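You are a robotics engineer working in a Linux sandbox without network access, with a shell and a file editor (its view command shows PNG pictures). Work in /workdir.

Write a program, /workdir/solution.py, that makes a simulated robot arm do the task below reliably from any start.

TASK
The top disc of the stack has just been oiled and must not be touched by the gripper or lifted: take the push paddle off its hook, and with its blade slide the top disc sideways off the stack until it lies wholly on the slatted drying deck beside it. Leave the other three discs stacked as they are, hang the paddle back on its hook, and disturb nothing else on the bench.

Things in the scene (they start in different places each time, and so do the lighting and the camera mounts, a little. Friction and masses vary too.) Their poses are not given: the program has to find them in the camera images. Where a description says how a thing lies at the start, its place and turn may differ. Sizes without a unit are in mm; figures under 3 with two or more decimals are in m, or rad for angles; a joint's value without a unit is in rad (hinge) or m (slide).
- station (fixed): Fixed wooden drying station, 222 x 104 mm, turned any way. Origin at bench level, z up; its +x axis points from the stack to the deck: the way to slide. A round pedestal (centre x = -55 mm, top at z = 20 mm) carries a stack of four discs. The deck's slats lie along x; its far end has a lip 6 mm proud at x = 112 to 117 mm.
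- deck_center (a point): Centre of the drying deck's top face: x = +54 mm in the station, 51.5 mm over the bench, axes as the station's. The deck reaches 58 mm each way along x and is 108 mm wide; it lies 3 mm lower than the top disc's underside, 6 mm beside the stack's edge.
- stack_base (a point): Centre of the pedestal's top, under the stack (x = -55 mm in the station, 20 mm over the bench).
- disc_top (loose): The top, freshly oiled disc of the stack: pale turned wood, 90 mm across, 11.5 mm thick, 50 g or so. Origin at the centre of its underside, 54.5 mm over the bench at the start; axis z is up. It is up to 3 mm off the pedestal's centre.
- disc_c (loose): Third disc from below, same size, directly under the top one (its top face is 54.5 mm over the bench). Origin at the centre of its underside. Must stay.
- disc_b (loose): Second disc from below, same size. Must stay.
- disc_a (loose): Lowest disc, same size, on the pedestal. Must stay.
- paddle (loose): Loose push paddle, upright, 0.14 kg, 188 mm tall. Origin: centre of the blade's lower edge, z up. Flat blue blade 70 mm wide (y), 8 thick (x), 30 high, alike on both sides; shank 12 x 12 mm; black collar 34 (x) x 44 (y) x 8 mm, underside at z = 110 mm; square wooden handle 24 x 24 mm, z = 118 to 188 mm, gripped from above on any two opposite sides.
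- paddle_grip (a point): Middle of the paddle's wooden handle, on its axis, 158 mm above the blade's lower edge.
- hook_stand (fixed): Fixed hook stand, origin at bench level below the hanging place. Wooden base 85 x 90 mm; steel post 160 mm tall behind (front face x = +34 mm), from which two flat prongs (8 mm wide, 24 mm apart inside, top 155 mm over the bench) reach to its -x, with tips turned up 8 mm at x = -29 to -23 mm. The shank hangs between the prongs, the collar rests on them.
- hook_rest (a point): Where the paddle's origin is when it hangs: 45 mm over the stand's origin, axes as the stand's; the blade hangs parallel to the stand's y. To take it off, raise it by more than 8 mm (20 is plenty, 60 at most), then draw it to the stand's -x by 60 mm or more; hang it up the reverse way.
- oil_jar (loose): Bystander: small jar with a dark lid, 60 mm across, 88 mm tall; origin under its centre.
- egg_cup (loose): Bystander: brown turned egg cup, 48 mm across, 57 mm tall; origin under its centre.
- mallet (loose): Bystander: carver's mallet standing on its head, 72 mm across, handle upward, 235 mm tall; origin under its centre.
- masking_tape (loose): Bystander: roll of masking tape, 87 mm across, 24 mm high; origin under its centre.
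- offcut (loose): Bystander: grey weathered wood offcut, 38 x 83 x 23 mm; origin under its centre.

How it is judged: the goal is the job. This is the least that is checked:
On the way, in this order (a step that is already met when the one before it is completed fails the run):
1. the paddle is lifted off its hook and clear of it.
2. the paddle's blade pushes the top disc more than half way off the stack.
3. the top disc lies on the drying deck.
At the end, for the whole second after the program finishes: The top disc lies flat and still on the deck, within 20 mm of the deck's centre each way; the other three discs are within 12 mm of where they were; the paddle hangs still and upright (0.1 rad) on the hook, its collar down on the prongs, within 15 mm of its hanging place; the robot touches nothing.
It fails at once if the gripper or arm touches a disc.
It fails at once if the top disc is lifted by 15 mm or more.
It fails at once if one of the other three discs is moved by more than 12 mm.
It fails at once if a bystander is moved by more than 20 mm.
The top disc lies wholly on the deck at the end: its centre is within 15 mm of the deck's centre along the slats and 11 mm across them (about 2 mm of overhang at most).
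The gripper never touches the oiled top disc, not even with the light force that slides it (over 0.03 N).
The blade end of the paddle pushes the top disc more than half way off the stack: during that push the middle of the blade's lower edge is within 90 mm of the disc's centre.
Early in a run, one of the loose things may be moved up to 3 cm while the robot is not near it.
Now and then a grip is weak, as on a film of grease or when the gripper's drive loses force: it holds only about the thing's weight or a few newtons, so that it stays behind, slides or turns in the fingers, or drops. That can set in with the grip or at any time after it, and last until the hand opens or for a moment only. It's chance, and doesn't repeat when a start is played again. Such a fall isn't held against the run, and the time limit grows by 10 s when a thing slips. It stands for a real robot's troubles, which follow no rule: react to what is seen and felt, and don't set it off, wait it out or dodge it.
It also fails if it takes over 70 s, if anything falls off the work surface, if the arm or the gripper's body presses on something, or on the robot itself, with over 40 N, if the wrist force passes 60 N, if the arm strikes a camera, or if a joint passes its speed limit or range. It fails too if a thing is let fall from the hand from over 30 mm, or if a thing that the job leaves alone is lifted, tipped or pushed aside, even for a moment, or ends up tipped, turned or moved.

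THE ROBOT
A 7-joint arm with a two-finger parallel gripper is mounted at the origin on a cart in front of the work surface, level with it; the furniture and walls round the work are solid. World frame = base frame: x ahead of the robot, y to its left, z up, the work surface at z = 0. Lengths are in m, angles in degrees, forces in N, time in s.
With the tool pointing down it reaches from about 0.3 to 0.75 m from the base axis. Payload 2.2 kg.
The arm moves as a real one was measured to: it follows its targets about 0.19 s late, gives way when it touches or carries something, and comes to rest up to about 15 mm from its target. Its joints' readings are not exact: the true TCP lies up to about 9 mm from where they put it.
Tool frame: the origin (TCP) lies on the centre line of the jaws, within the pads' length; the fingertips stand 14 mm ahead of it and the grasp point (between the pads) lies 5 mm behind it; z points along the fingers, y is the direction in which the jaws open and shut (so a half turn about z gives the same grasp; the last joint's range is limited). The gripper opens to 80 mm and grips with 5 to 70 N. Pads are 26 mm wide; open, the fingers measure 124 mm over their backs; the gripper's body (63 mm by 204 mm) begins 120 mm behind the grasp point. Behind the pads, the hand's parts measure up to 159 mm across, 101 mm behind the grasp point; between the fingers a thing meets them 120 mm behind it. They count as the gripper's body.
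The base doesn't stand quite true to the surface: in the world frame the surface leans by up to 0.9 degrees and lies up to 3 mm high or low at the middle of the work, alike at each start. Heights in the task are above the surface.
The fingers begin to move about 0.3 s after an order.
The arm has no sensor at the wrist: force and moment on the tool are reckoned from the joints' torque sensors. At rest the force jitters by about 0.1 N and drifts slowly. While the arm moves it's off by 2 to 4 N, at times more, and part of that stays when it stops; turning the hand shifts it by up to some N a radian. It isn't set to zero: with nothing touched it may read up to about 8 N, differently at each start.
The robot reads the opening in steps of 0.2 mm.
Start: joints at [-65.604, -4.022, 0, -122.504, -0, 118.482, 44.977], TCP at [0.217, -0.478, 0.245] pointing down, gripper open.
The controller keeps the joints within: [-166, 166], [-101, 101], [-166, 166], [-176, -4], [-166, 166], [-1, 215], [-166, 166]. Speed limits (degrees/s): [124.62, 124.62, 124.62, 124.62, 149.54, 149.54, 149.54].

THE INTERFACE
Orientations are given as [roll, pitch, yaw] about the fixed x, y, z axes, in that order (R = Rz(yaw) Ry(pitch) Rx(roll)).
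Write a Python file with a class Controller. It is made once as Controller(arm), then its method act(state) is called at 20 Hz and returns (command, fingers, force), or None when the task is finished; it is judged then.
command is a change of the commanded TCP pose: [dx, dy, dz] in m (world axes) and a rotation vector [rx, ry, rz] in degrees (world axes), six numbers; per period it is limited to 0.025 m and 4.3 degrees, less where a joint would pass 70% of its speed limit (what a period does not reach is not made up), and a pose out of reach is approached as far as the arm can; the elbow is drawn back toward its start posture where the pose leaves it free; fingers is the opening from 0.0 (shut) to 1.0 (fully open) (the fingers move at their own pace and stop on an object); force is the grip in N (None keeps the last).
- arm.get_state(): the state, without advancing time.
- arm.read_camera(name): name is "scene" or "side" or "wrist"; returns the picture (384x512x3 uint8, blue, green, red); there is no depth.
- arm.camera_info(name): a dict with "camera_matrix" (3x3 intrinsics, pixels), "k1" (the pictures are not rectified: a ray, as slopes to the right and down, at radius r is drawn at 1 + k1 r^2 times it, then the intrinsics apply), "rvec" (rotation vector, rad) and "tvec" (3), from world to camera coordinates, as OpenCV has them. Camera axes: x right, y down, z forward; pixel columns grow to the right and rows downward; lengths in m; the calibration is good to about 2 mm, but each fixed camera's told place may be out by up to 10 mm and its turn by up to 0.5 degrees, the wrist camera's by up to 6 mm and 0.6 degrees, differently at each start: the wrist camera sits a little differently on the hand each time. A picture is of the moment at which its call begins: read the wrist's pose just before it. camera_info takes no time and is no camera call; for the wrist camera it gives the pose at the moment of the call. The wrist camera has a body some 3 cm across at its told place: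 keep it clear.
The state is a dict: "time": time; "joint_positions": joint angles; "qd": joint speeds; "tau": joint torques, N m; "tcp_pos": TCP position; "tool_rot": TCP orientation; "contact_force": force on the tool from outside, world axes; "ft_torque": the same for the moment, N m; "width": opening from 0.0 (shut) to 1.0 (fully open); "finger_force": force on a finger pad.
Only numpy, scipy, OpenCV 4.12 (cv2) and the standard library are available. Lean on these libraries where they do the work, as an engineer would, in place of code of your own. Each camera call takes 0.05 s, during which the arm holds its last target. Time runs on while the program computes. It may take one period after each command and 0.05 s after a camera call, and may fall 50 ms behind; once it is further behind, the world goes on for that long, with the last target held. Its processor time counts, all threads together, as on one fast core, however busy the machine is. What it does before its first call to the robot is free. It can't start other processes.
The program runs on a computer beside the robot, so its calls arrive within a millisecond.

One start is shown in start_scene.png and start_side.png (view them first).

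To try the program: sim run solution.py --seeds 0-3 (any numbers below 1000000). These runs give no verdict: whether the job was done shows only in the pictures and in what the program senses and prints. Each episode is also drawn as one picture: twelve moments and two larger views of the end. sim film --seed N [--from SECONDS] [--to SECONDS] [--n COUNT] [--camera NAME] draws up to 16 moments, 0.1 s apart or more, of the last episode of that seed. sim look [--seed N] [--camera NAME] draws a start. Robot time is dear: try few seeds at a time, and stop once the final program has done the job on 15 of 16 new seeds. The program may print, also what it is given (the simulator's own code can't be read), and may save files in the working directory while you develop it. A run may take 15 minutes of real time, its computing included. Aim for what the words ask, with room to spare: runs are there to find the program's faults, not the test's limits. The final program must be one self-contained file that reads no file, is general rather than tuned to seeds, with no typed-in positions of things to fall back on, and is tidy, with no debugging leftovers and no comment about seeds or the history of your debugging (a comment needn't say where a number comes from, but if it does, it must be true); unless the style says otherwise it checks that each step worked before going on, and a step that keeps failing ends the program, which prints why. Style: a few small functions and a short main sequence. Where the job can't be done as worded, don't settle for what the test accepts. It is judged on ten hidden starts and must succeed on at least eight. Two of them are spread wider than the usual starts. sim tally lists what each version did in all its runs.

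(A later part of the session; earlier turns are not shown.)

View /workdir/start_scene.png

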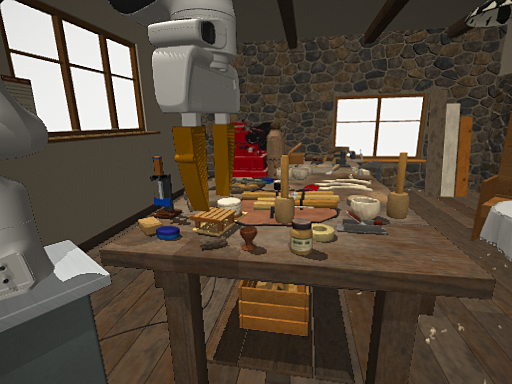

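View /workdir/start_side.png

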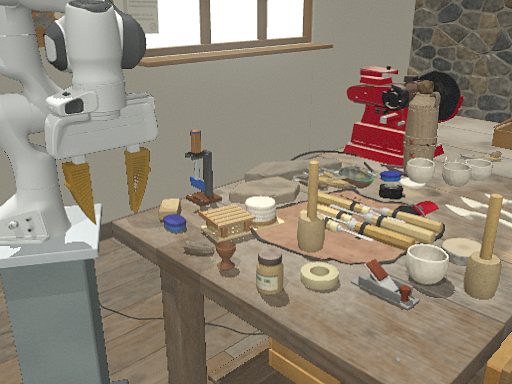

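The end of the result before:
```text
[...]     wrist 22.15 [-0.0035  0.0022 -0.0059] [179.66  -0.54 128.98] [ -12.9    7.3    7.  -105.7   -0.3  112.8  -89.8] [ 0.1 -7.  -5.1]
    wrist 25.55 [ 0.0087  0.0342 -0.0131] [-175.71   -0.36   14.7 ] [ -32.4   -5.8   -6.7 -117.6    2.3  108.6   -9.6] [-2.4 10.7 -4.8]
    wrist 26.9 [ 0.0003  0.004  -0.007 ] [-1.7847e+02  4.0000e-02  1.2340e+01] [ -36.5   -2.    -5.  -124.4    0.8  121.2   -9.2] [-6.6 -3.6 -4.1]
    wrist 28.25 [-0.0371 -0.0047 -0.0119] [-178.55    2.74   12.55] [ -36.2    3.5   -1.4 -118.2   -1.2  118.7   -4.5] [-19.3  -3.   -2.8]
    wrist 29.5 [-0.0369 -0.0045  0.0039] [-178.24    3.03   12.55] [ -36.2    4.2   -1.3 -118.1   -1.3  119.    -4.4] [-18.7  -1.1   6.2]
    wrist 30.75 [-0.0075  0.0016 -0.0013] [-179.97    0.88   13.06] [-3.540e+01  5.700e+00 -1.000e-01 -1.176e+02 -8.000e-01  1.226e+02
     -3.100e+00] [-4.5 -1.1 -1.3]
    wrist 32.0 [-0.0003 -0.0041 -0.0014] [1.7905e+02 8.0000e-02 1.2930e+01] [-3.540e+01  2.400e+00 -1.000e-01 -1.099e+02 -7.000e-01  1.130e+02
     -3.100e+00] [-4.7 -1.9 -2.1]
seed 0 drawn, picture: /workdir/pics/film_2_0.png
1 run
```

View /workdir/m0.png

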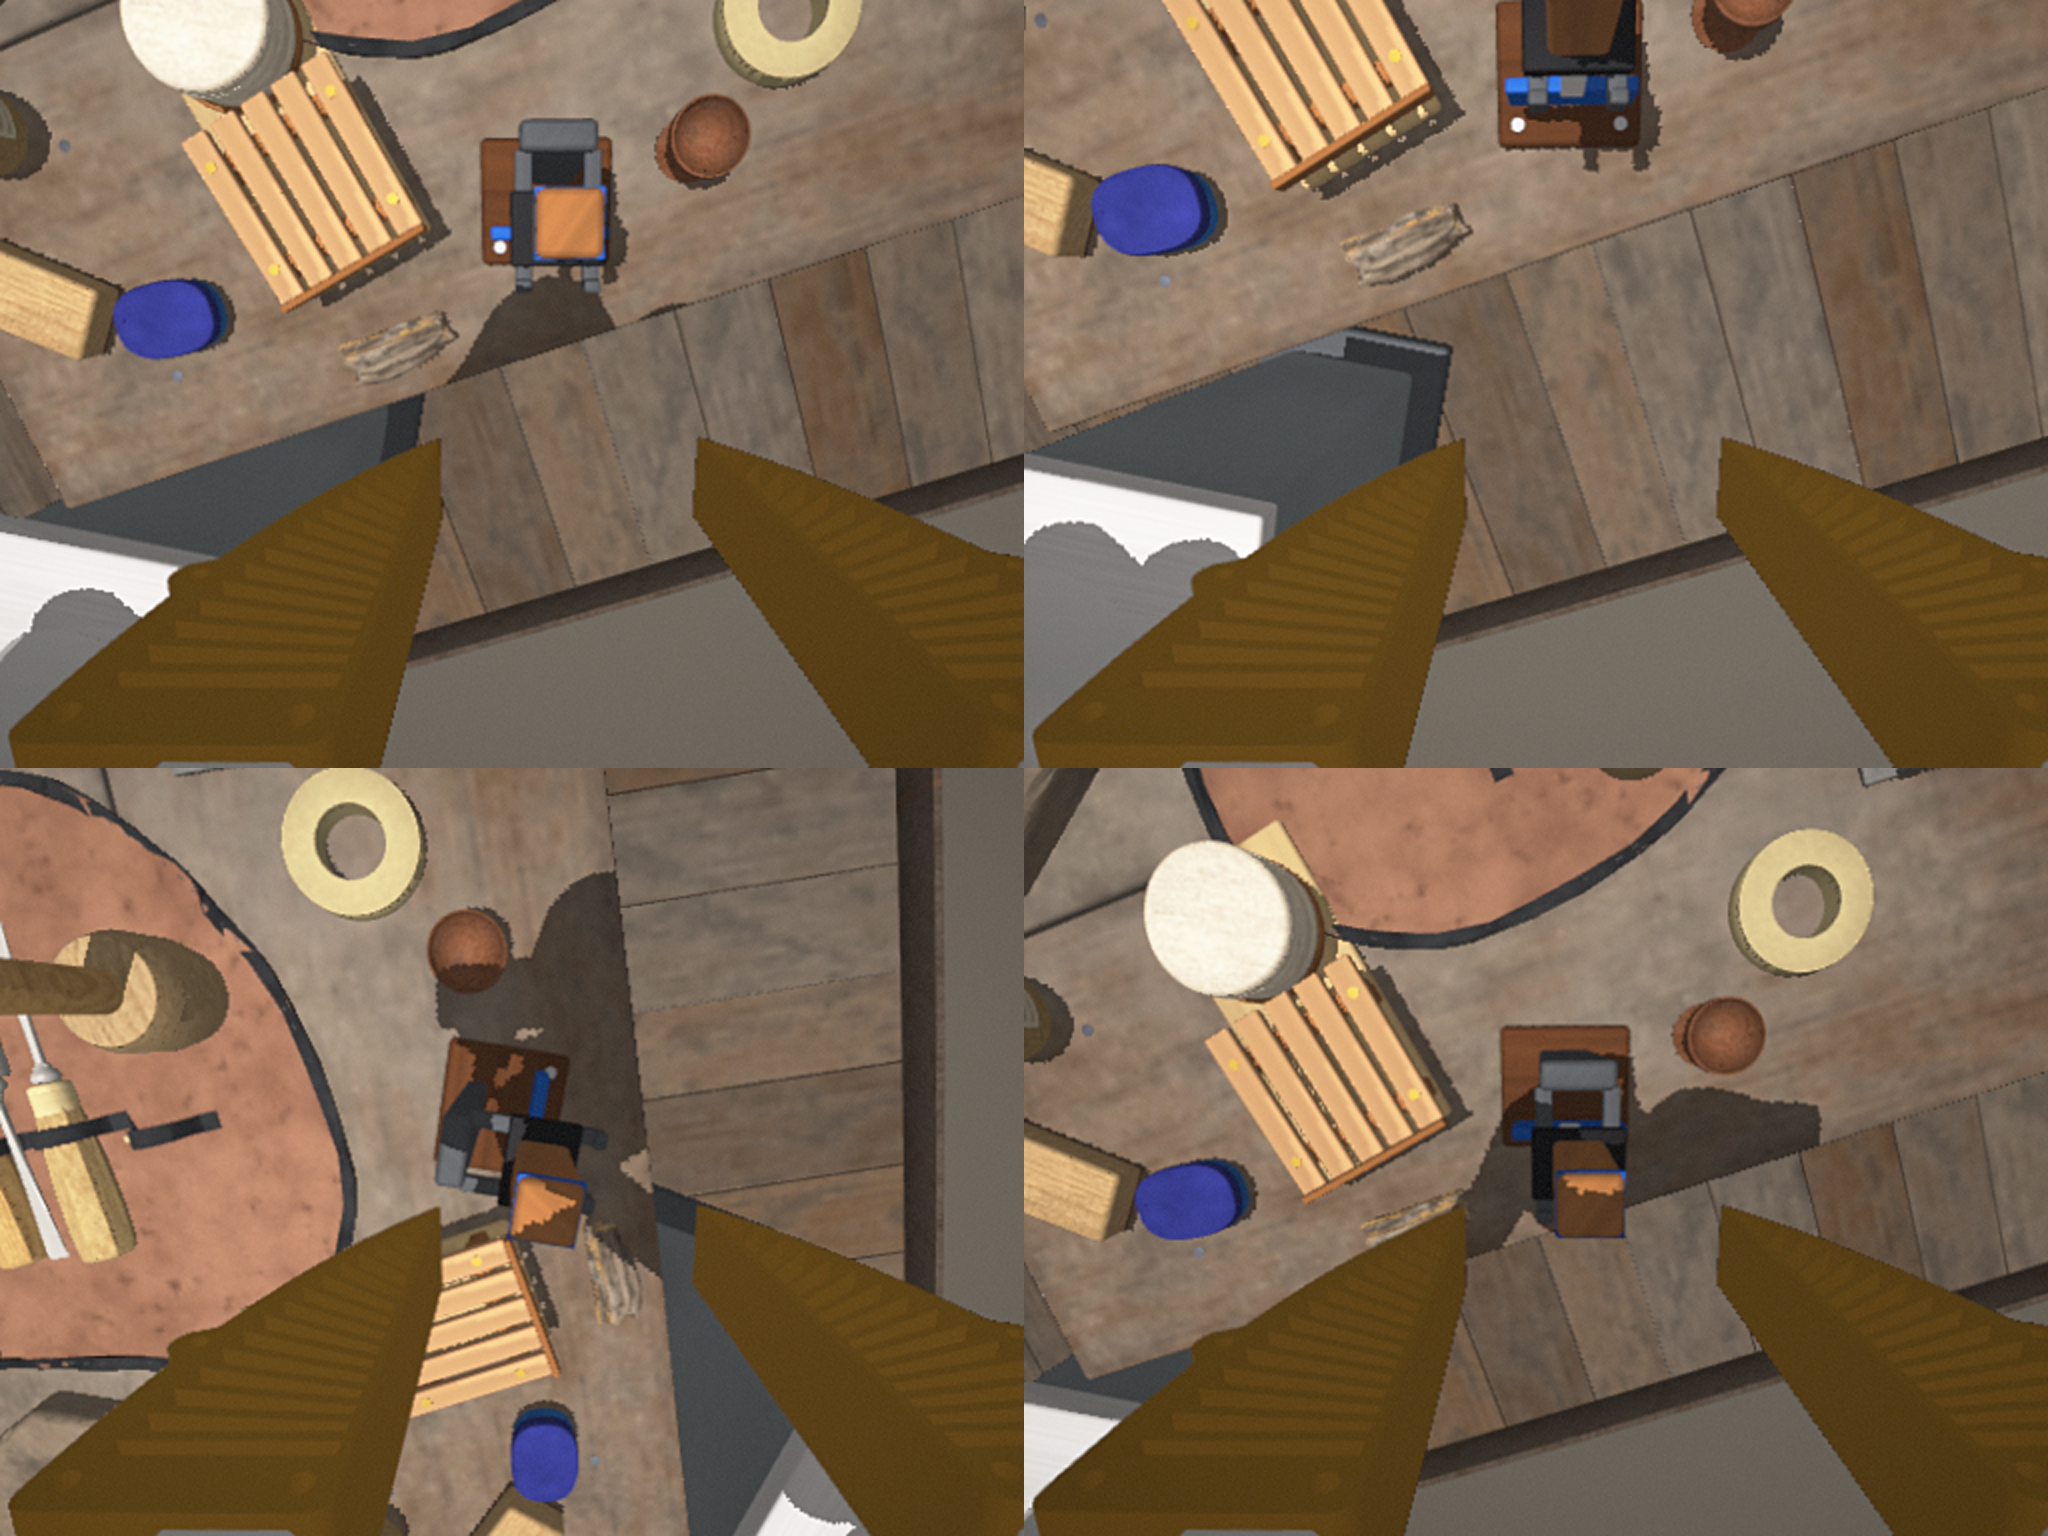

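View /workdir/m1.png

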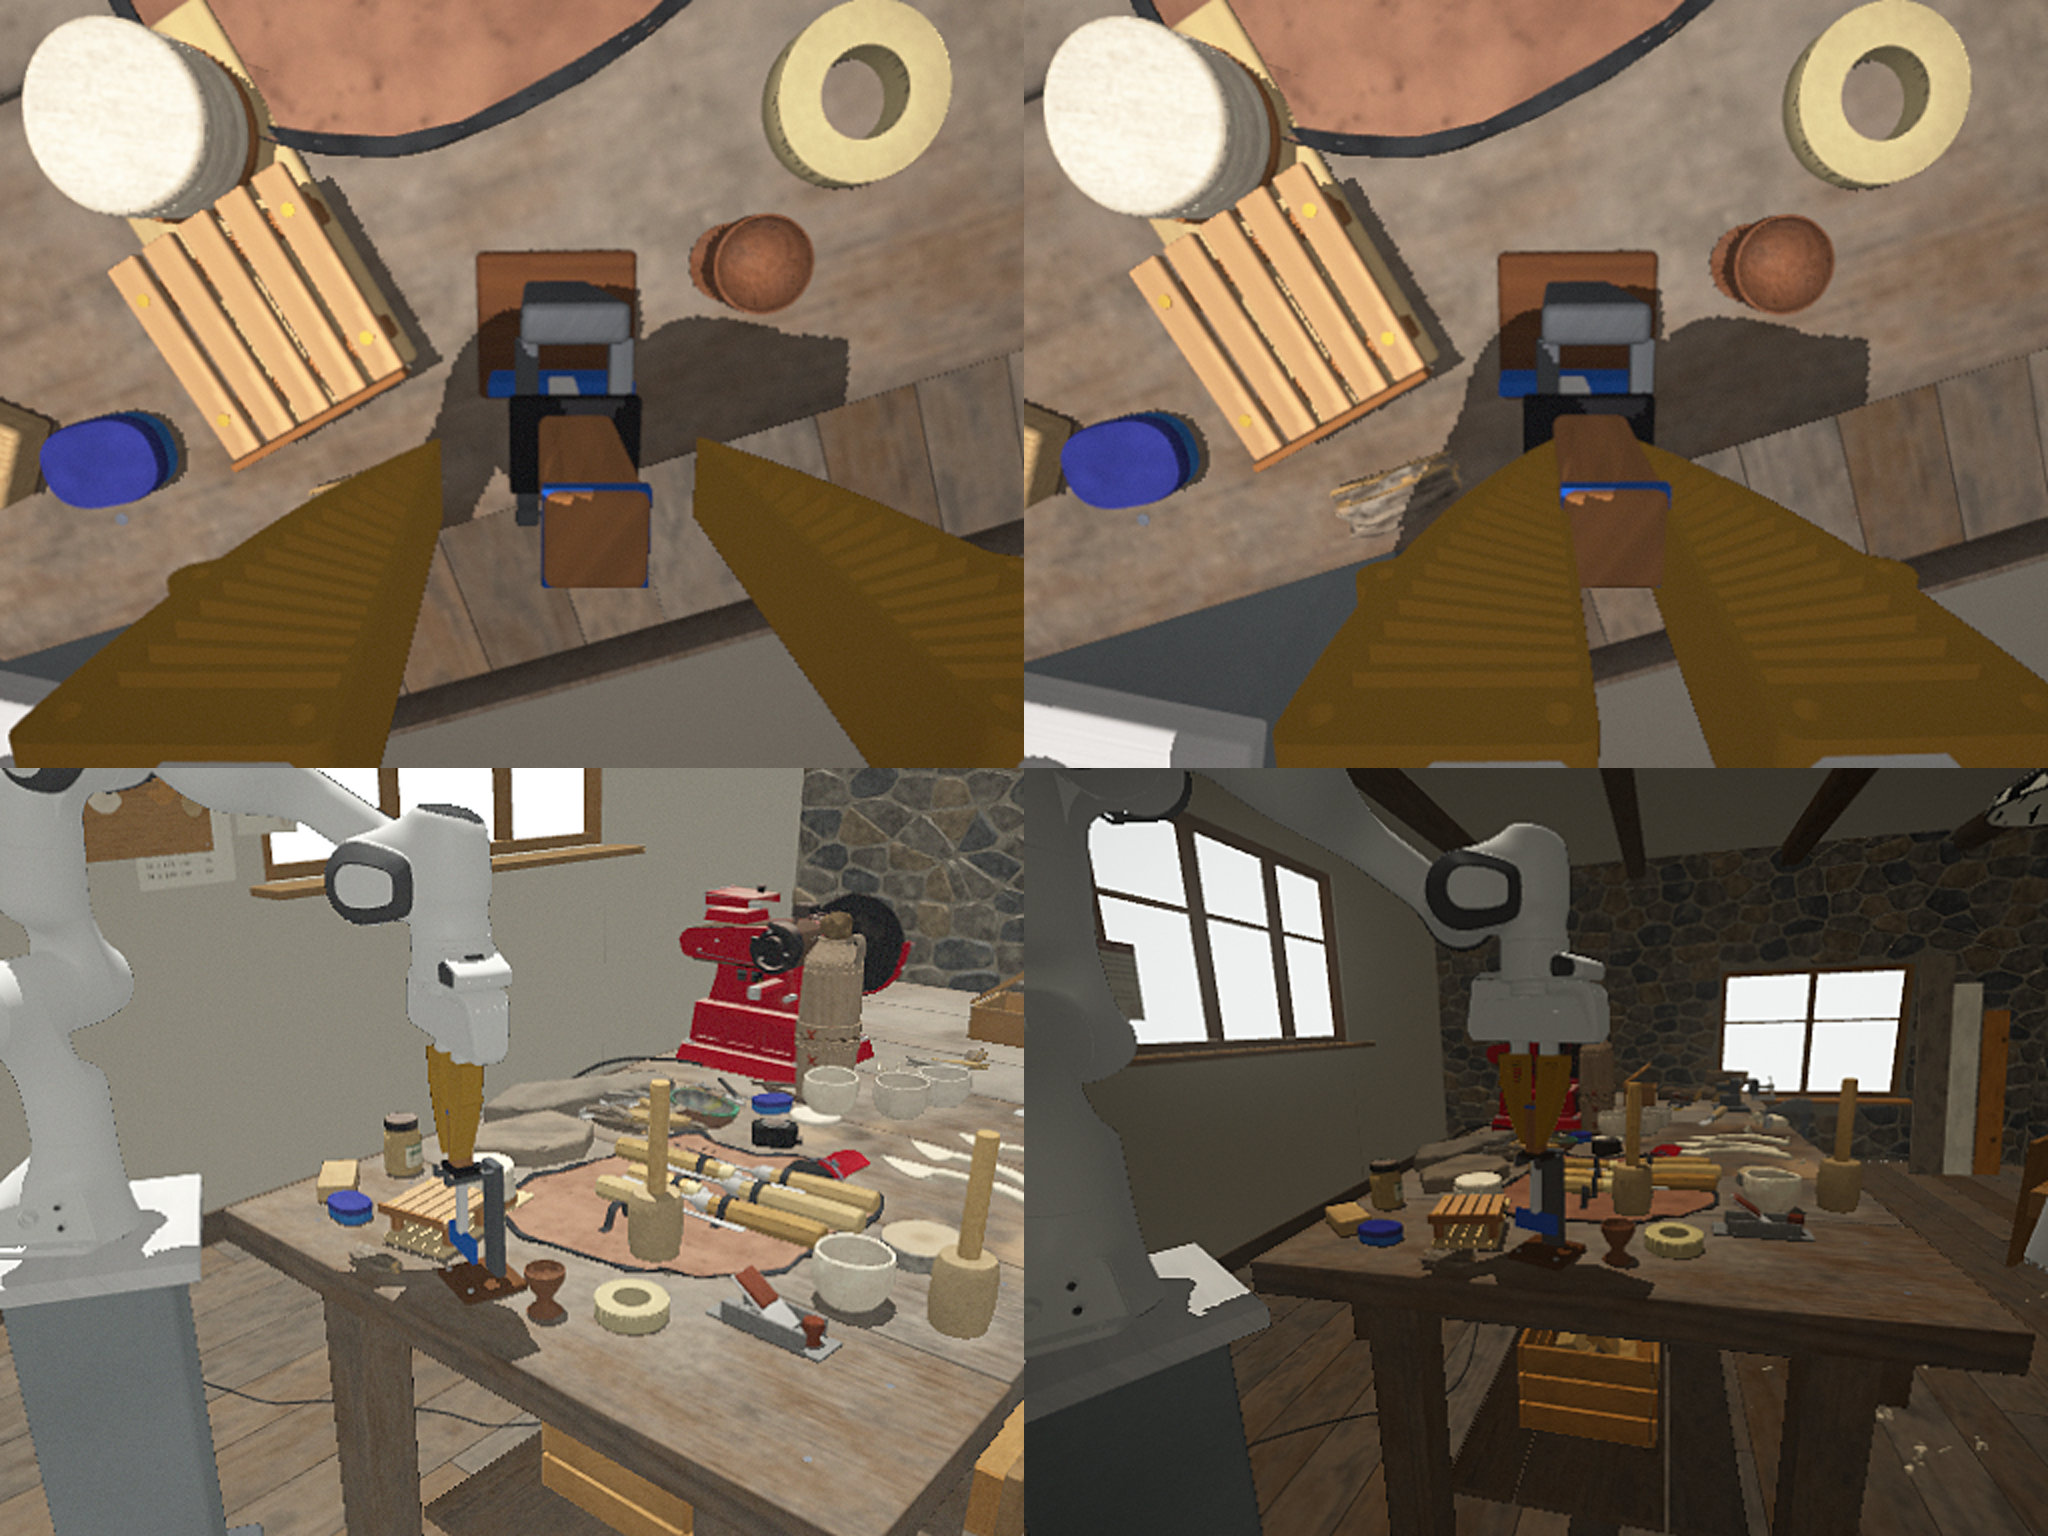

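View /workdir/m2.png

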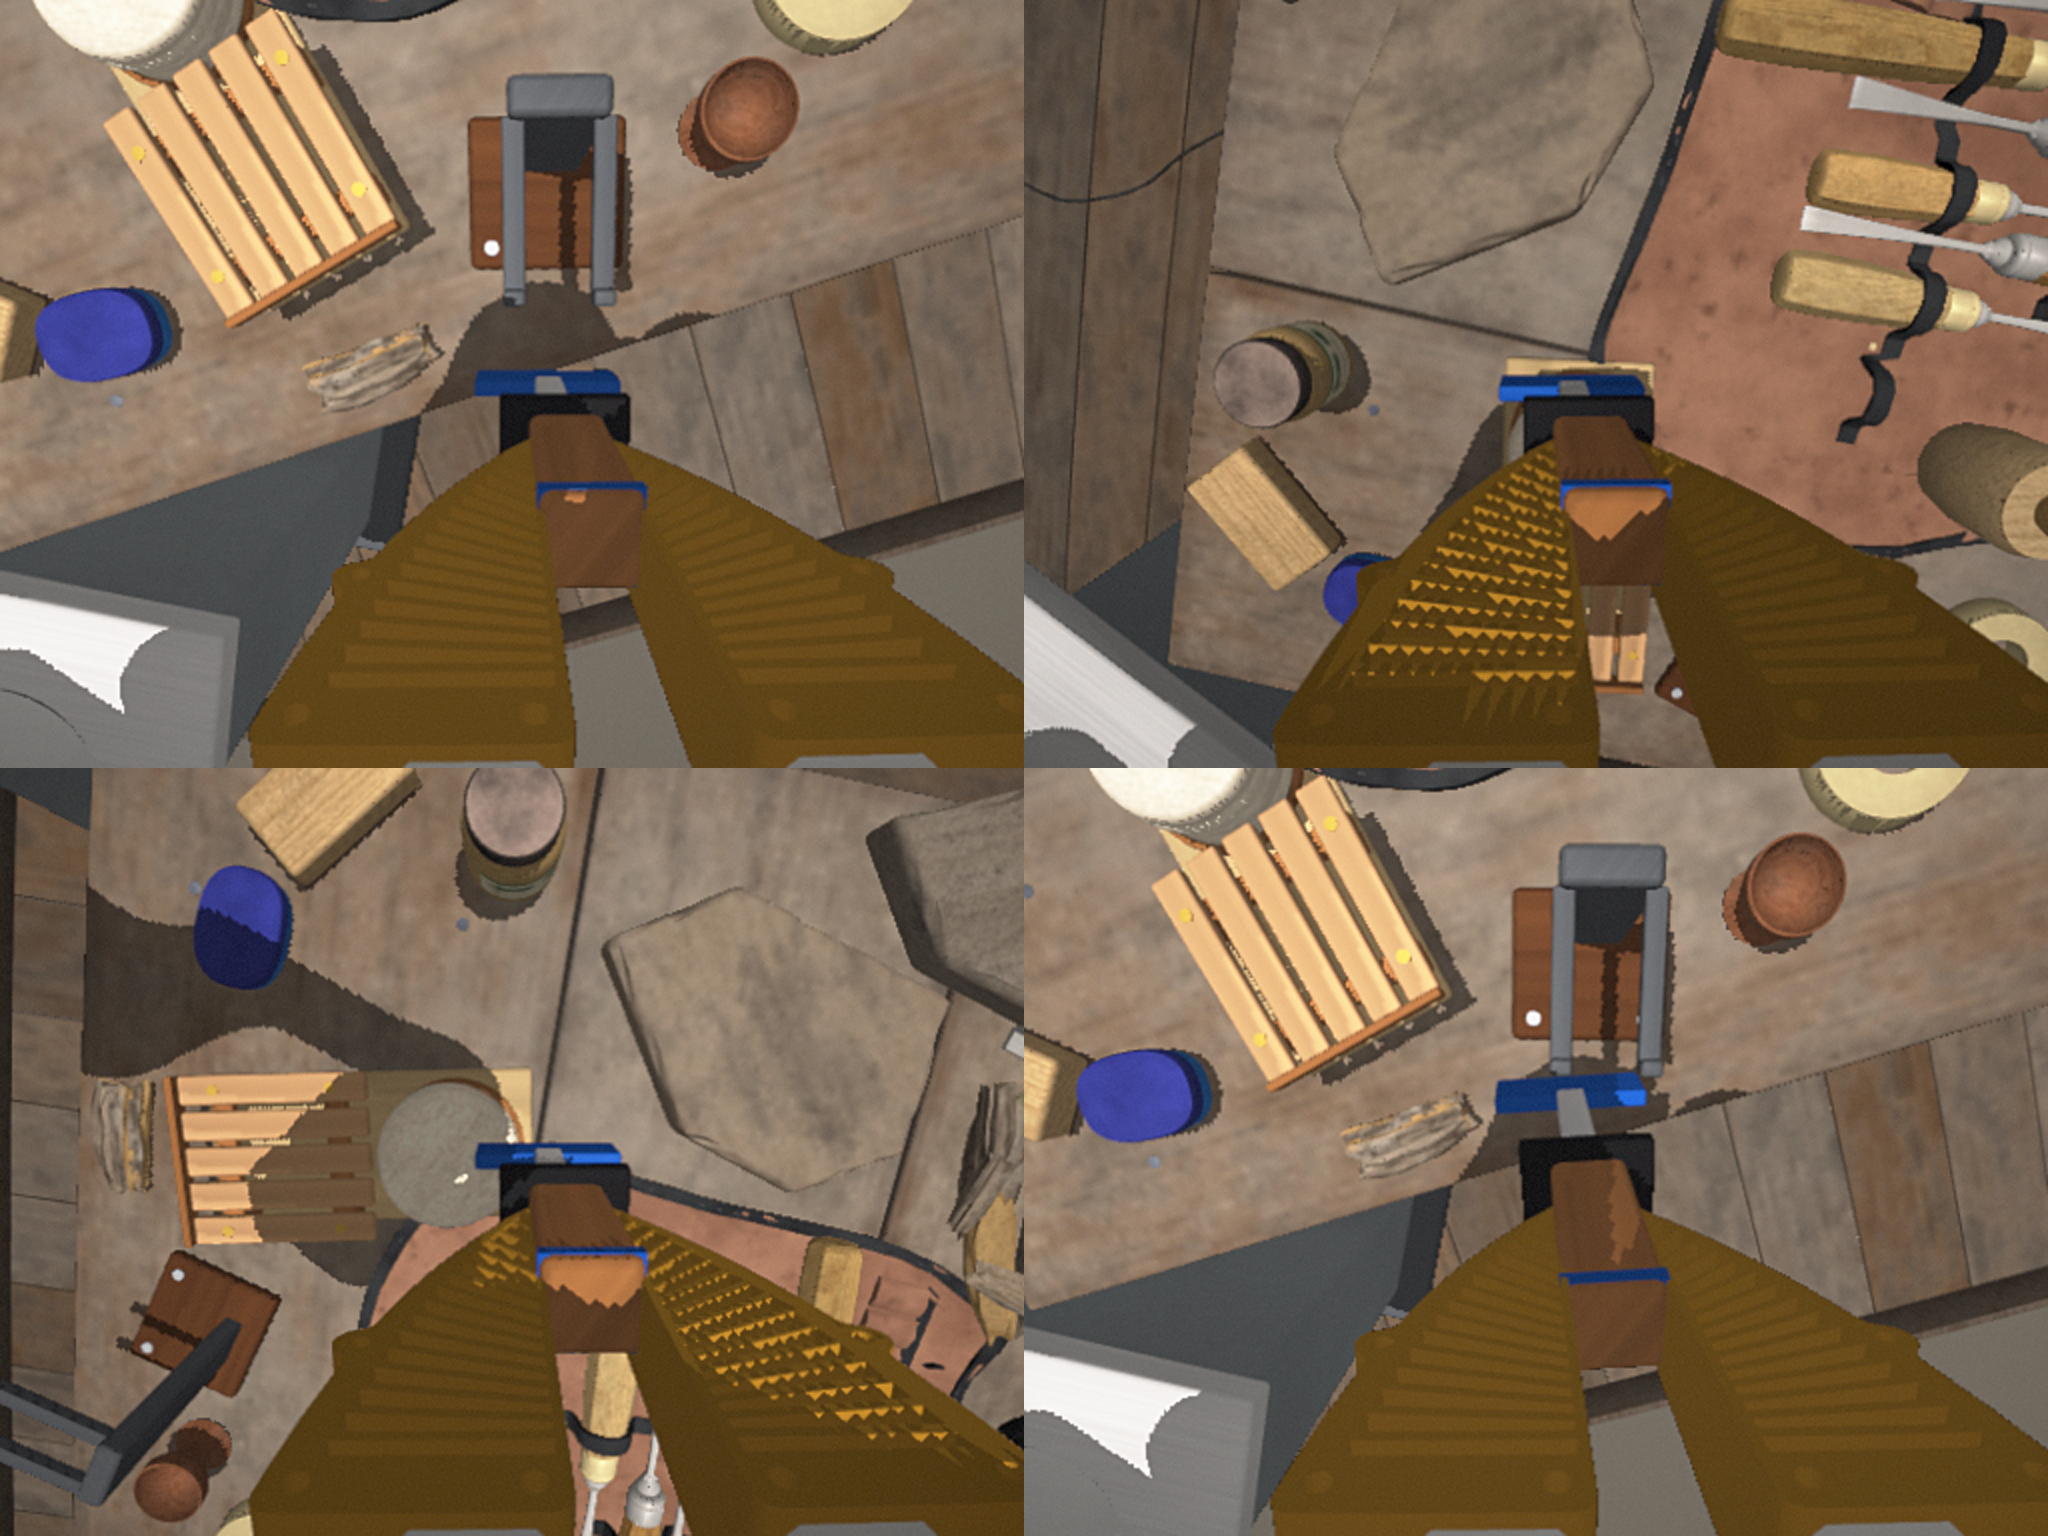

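```bash
cd /workdir; for s in $(seq 6 29); do sim look --seed $s --camera side; done >/dev/null; python3 -c "
from dev.u import *
ims=[cv2.resize(cv2.imread(f'pics/look_{i}.png')[100:340,90:410],None,fx=1.25,fy=1.25) for i in range(19,43)]
cv2.imwrite('m0.png',grid(ims,5))
shots,log=pickle.load(open(sorted(glob.glob('data/probe*'))[-1],'rb'))
def o(k,c,y,z,h=.08):
    im=ortho(shots[k][2],shots[k][3],c,y,z,h,h,h/320)
    for t in range(0,640,80): cv2.line(im,(t,0),(t,8),(0,255,0)); cv2.line(im,(0,t),(8,t),(0,255,0))
    cv2.drawMarker(im,(320,320),(0,255,0)); return im
H=(.466,-.331)
D=(.470,-.178)
cv2.imwrite('m1.png',grid([o(9,H,12,.157),o(9,H,12,.012),o(0,H,12,.233),o(0,D,222,.0515),o(3,D,222,.0515),o(12,D,222,.0515)],3))
"
```

View /workdir/m0.png

View /workdir/m1.png

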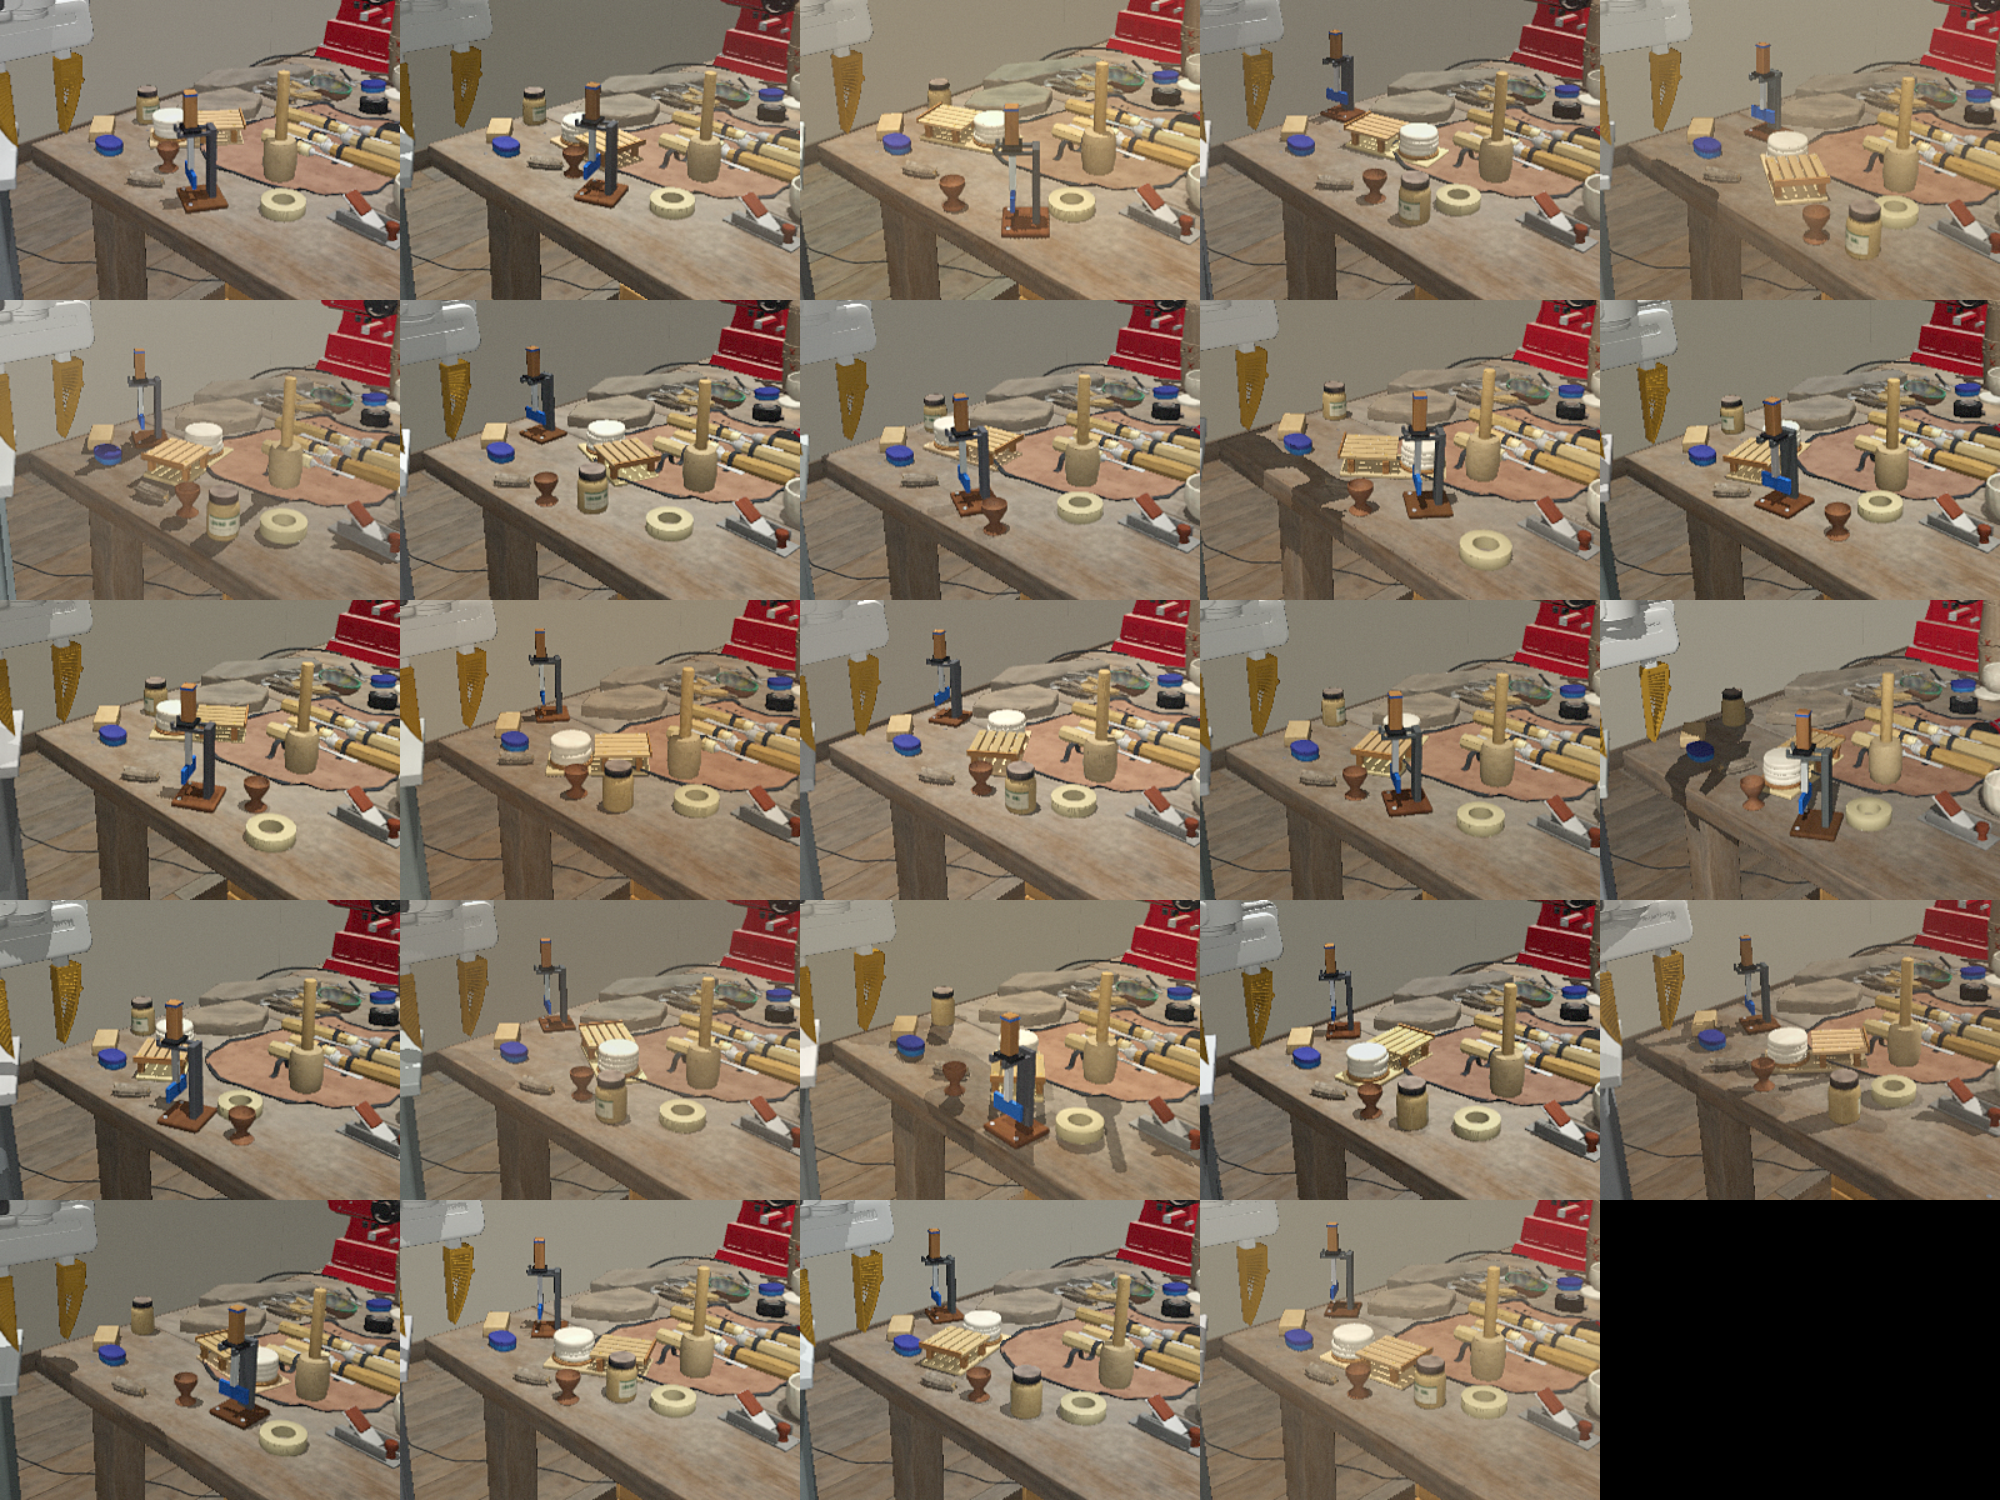

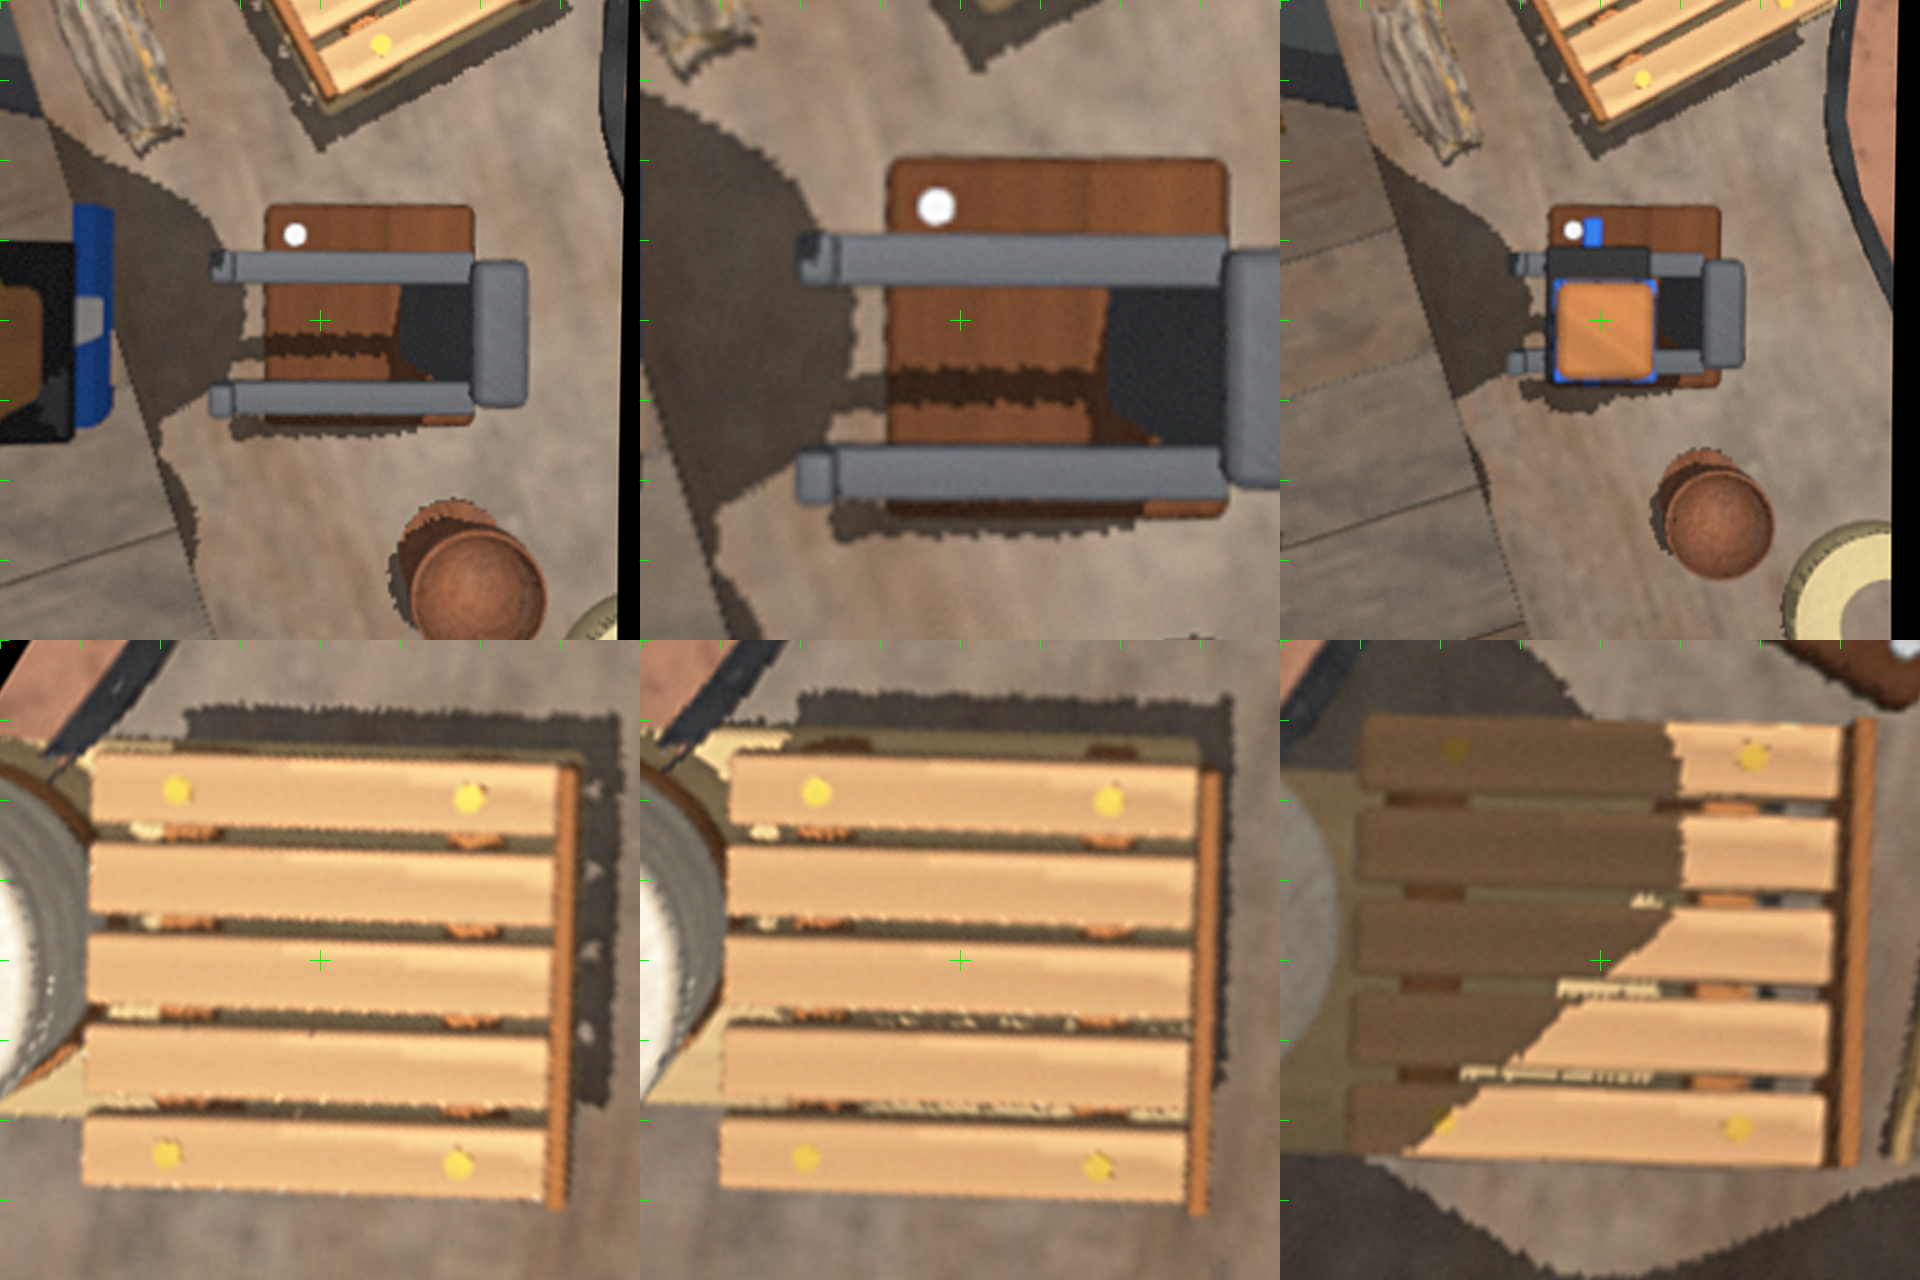

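```bash
cd /workdir; (cat dev/base.txt; cat <<'E'
    def main(s):
        s.shot('wrist'); s.shot('side')
        yield from s.move([.28,-.44,.36],down(-45),wait=0,v=.5)
        for p,y in (([.43,-.28,.42],0),([.45,.08,.42],0)):
            yield from s.move(p,down(y),v=.45,wait=8); s.shot('wrist')
        pickle.dump((s.shots,s.log),open('data/survey_%d.pkl'%(time.time()*1000),'wb'))
E
) | sed '/print(c/d' > dev/probe3.py; sim run dev/probe3.py --seeds 1-4 | grep ran;  sim run dev/probe3.py --seeds 8-11 | grep ran; sim run dev/probe3.py --seeds 20-20| grep ran; python3 -c "
from dev.u import *
ims=[]
for f in sorted(glob.glob('data/survey*')):
    s,_=pickle.load(open(f,'rb')); ims+=[s[2][3],s[3][3]]
cv2.imwrite('m0.png',grid(ims,4))"
```

View /workdir/m0.png

```text
seed 1: ran (5.05 s)
seed 2: ran (5.05 s)
seed 3: ran (5.05 s)
seed 4: ran (5.05 s)
seed 8: ran (5.05 s)
seed 9: ran (5.05 s)
seed 10: ran (5.05 s)
seed 11: ran (5.05 s)
seed 20: ran (5.05 s)
```

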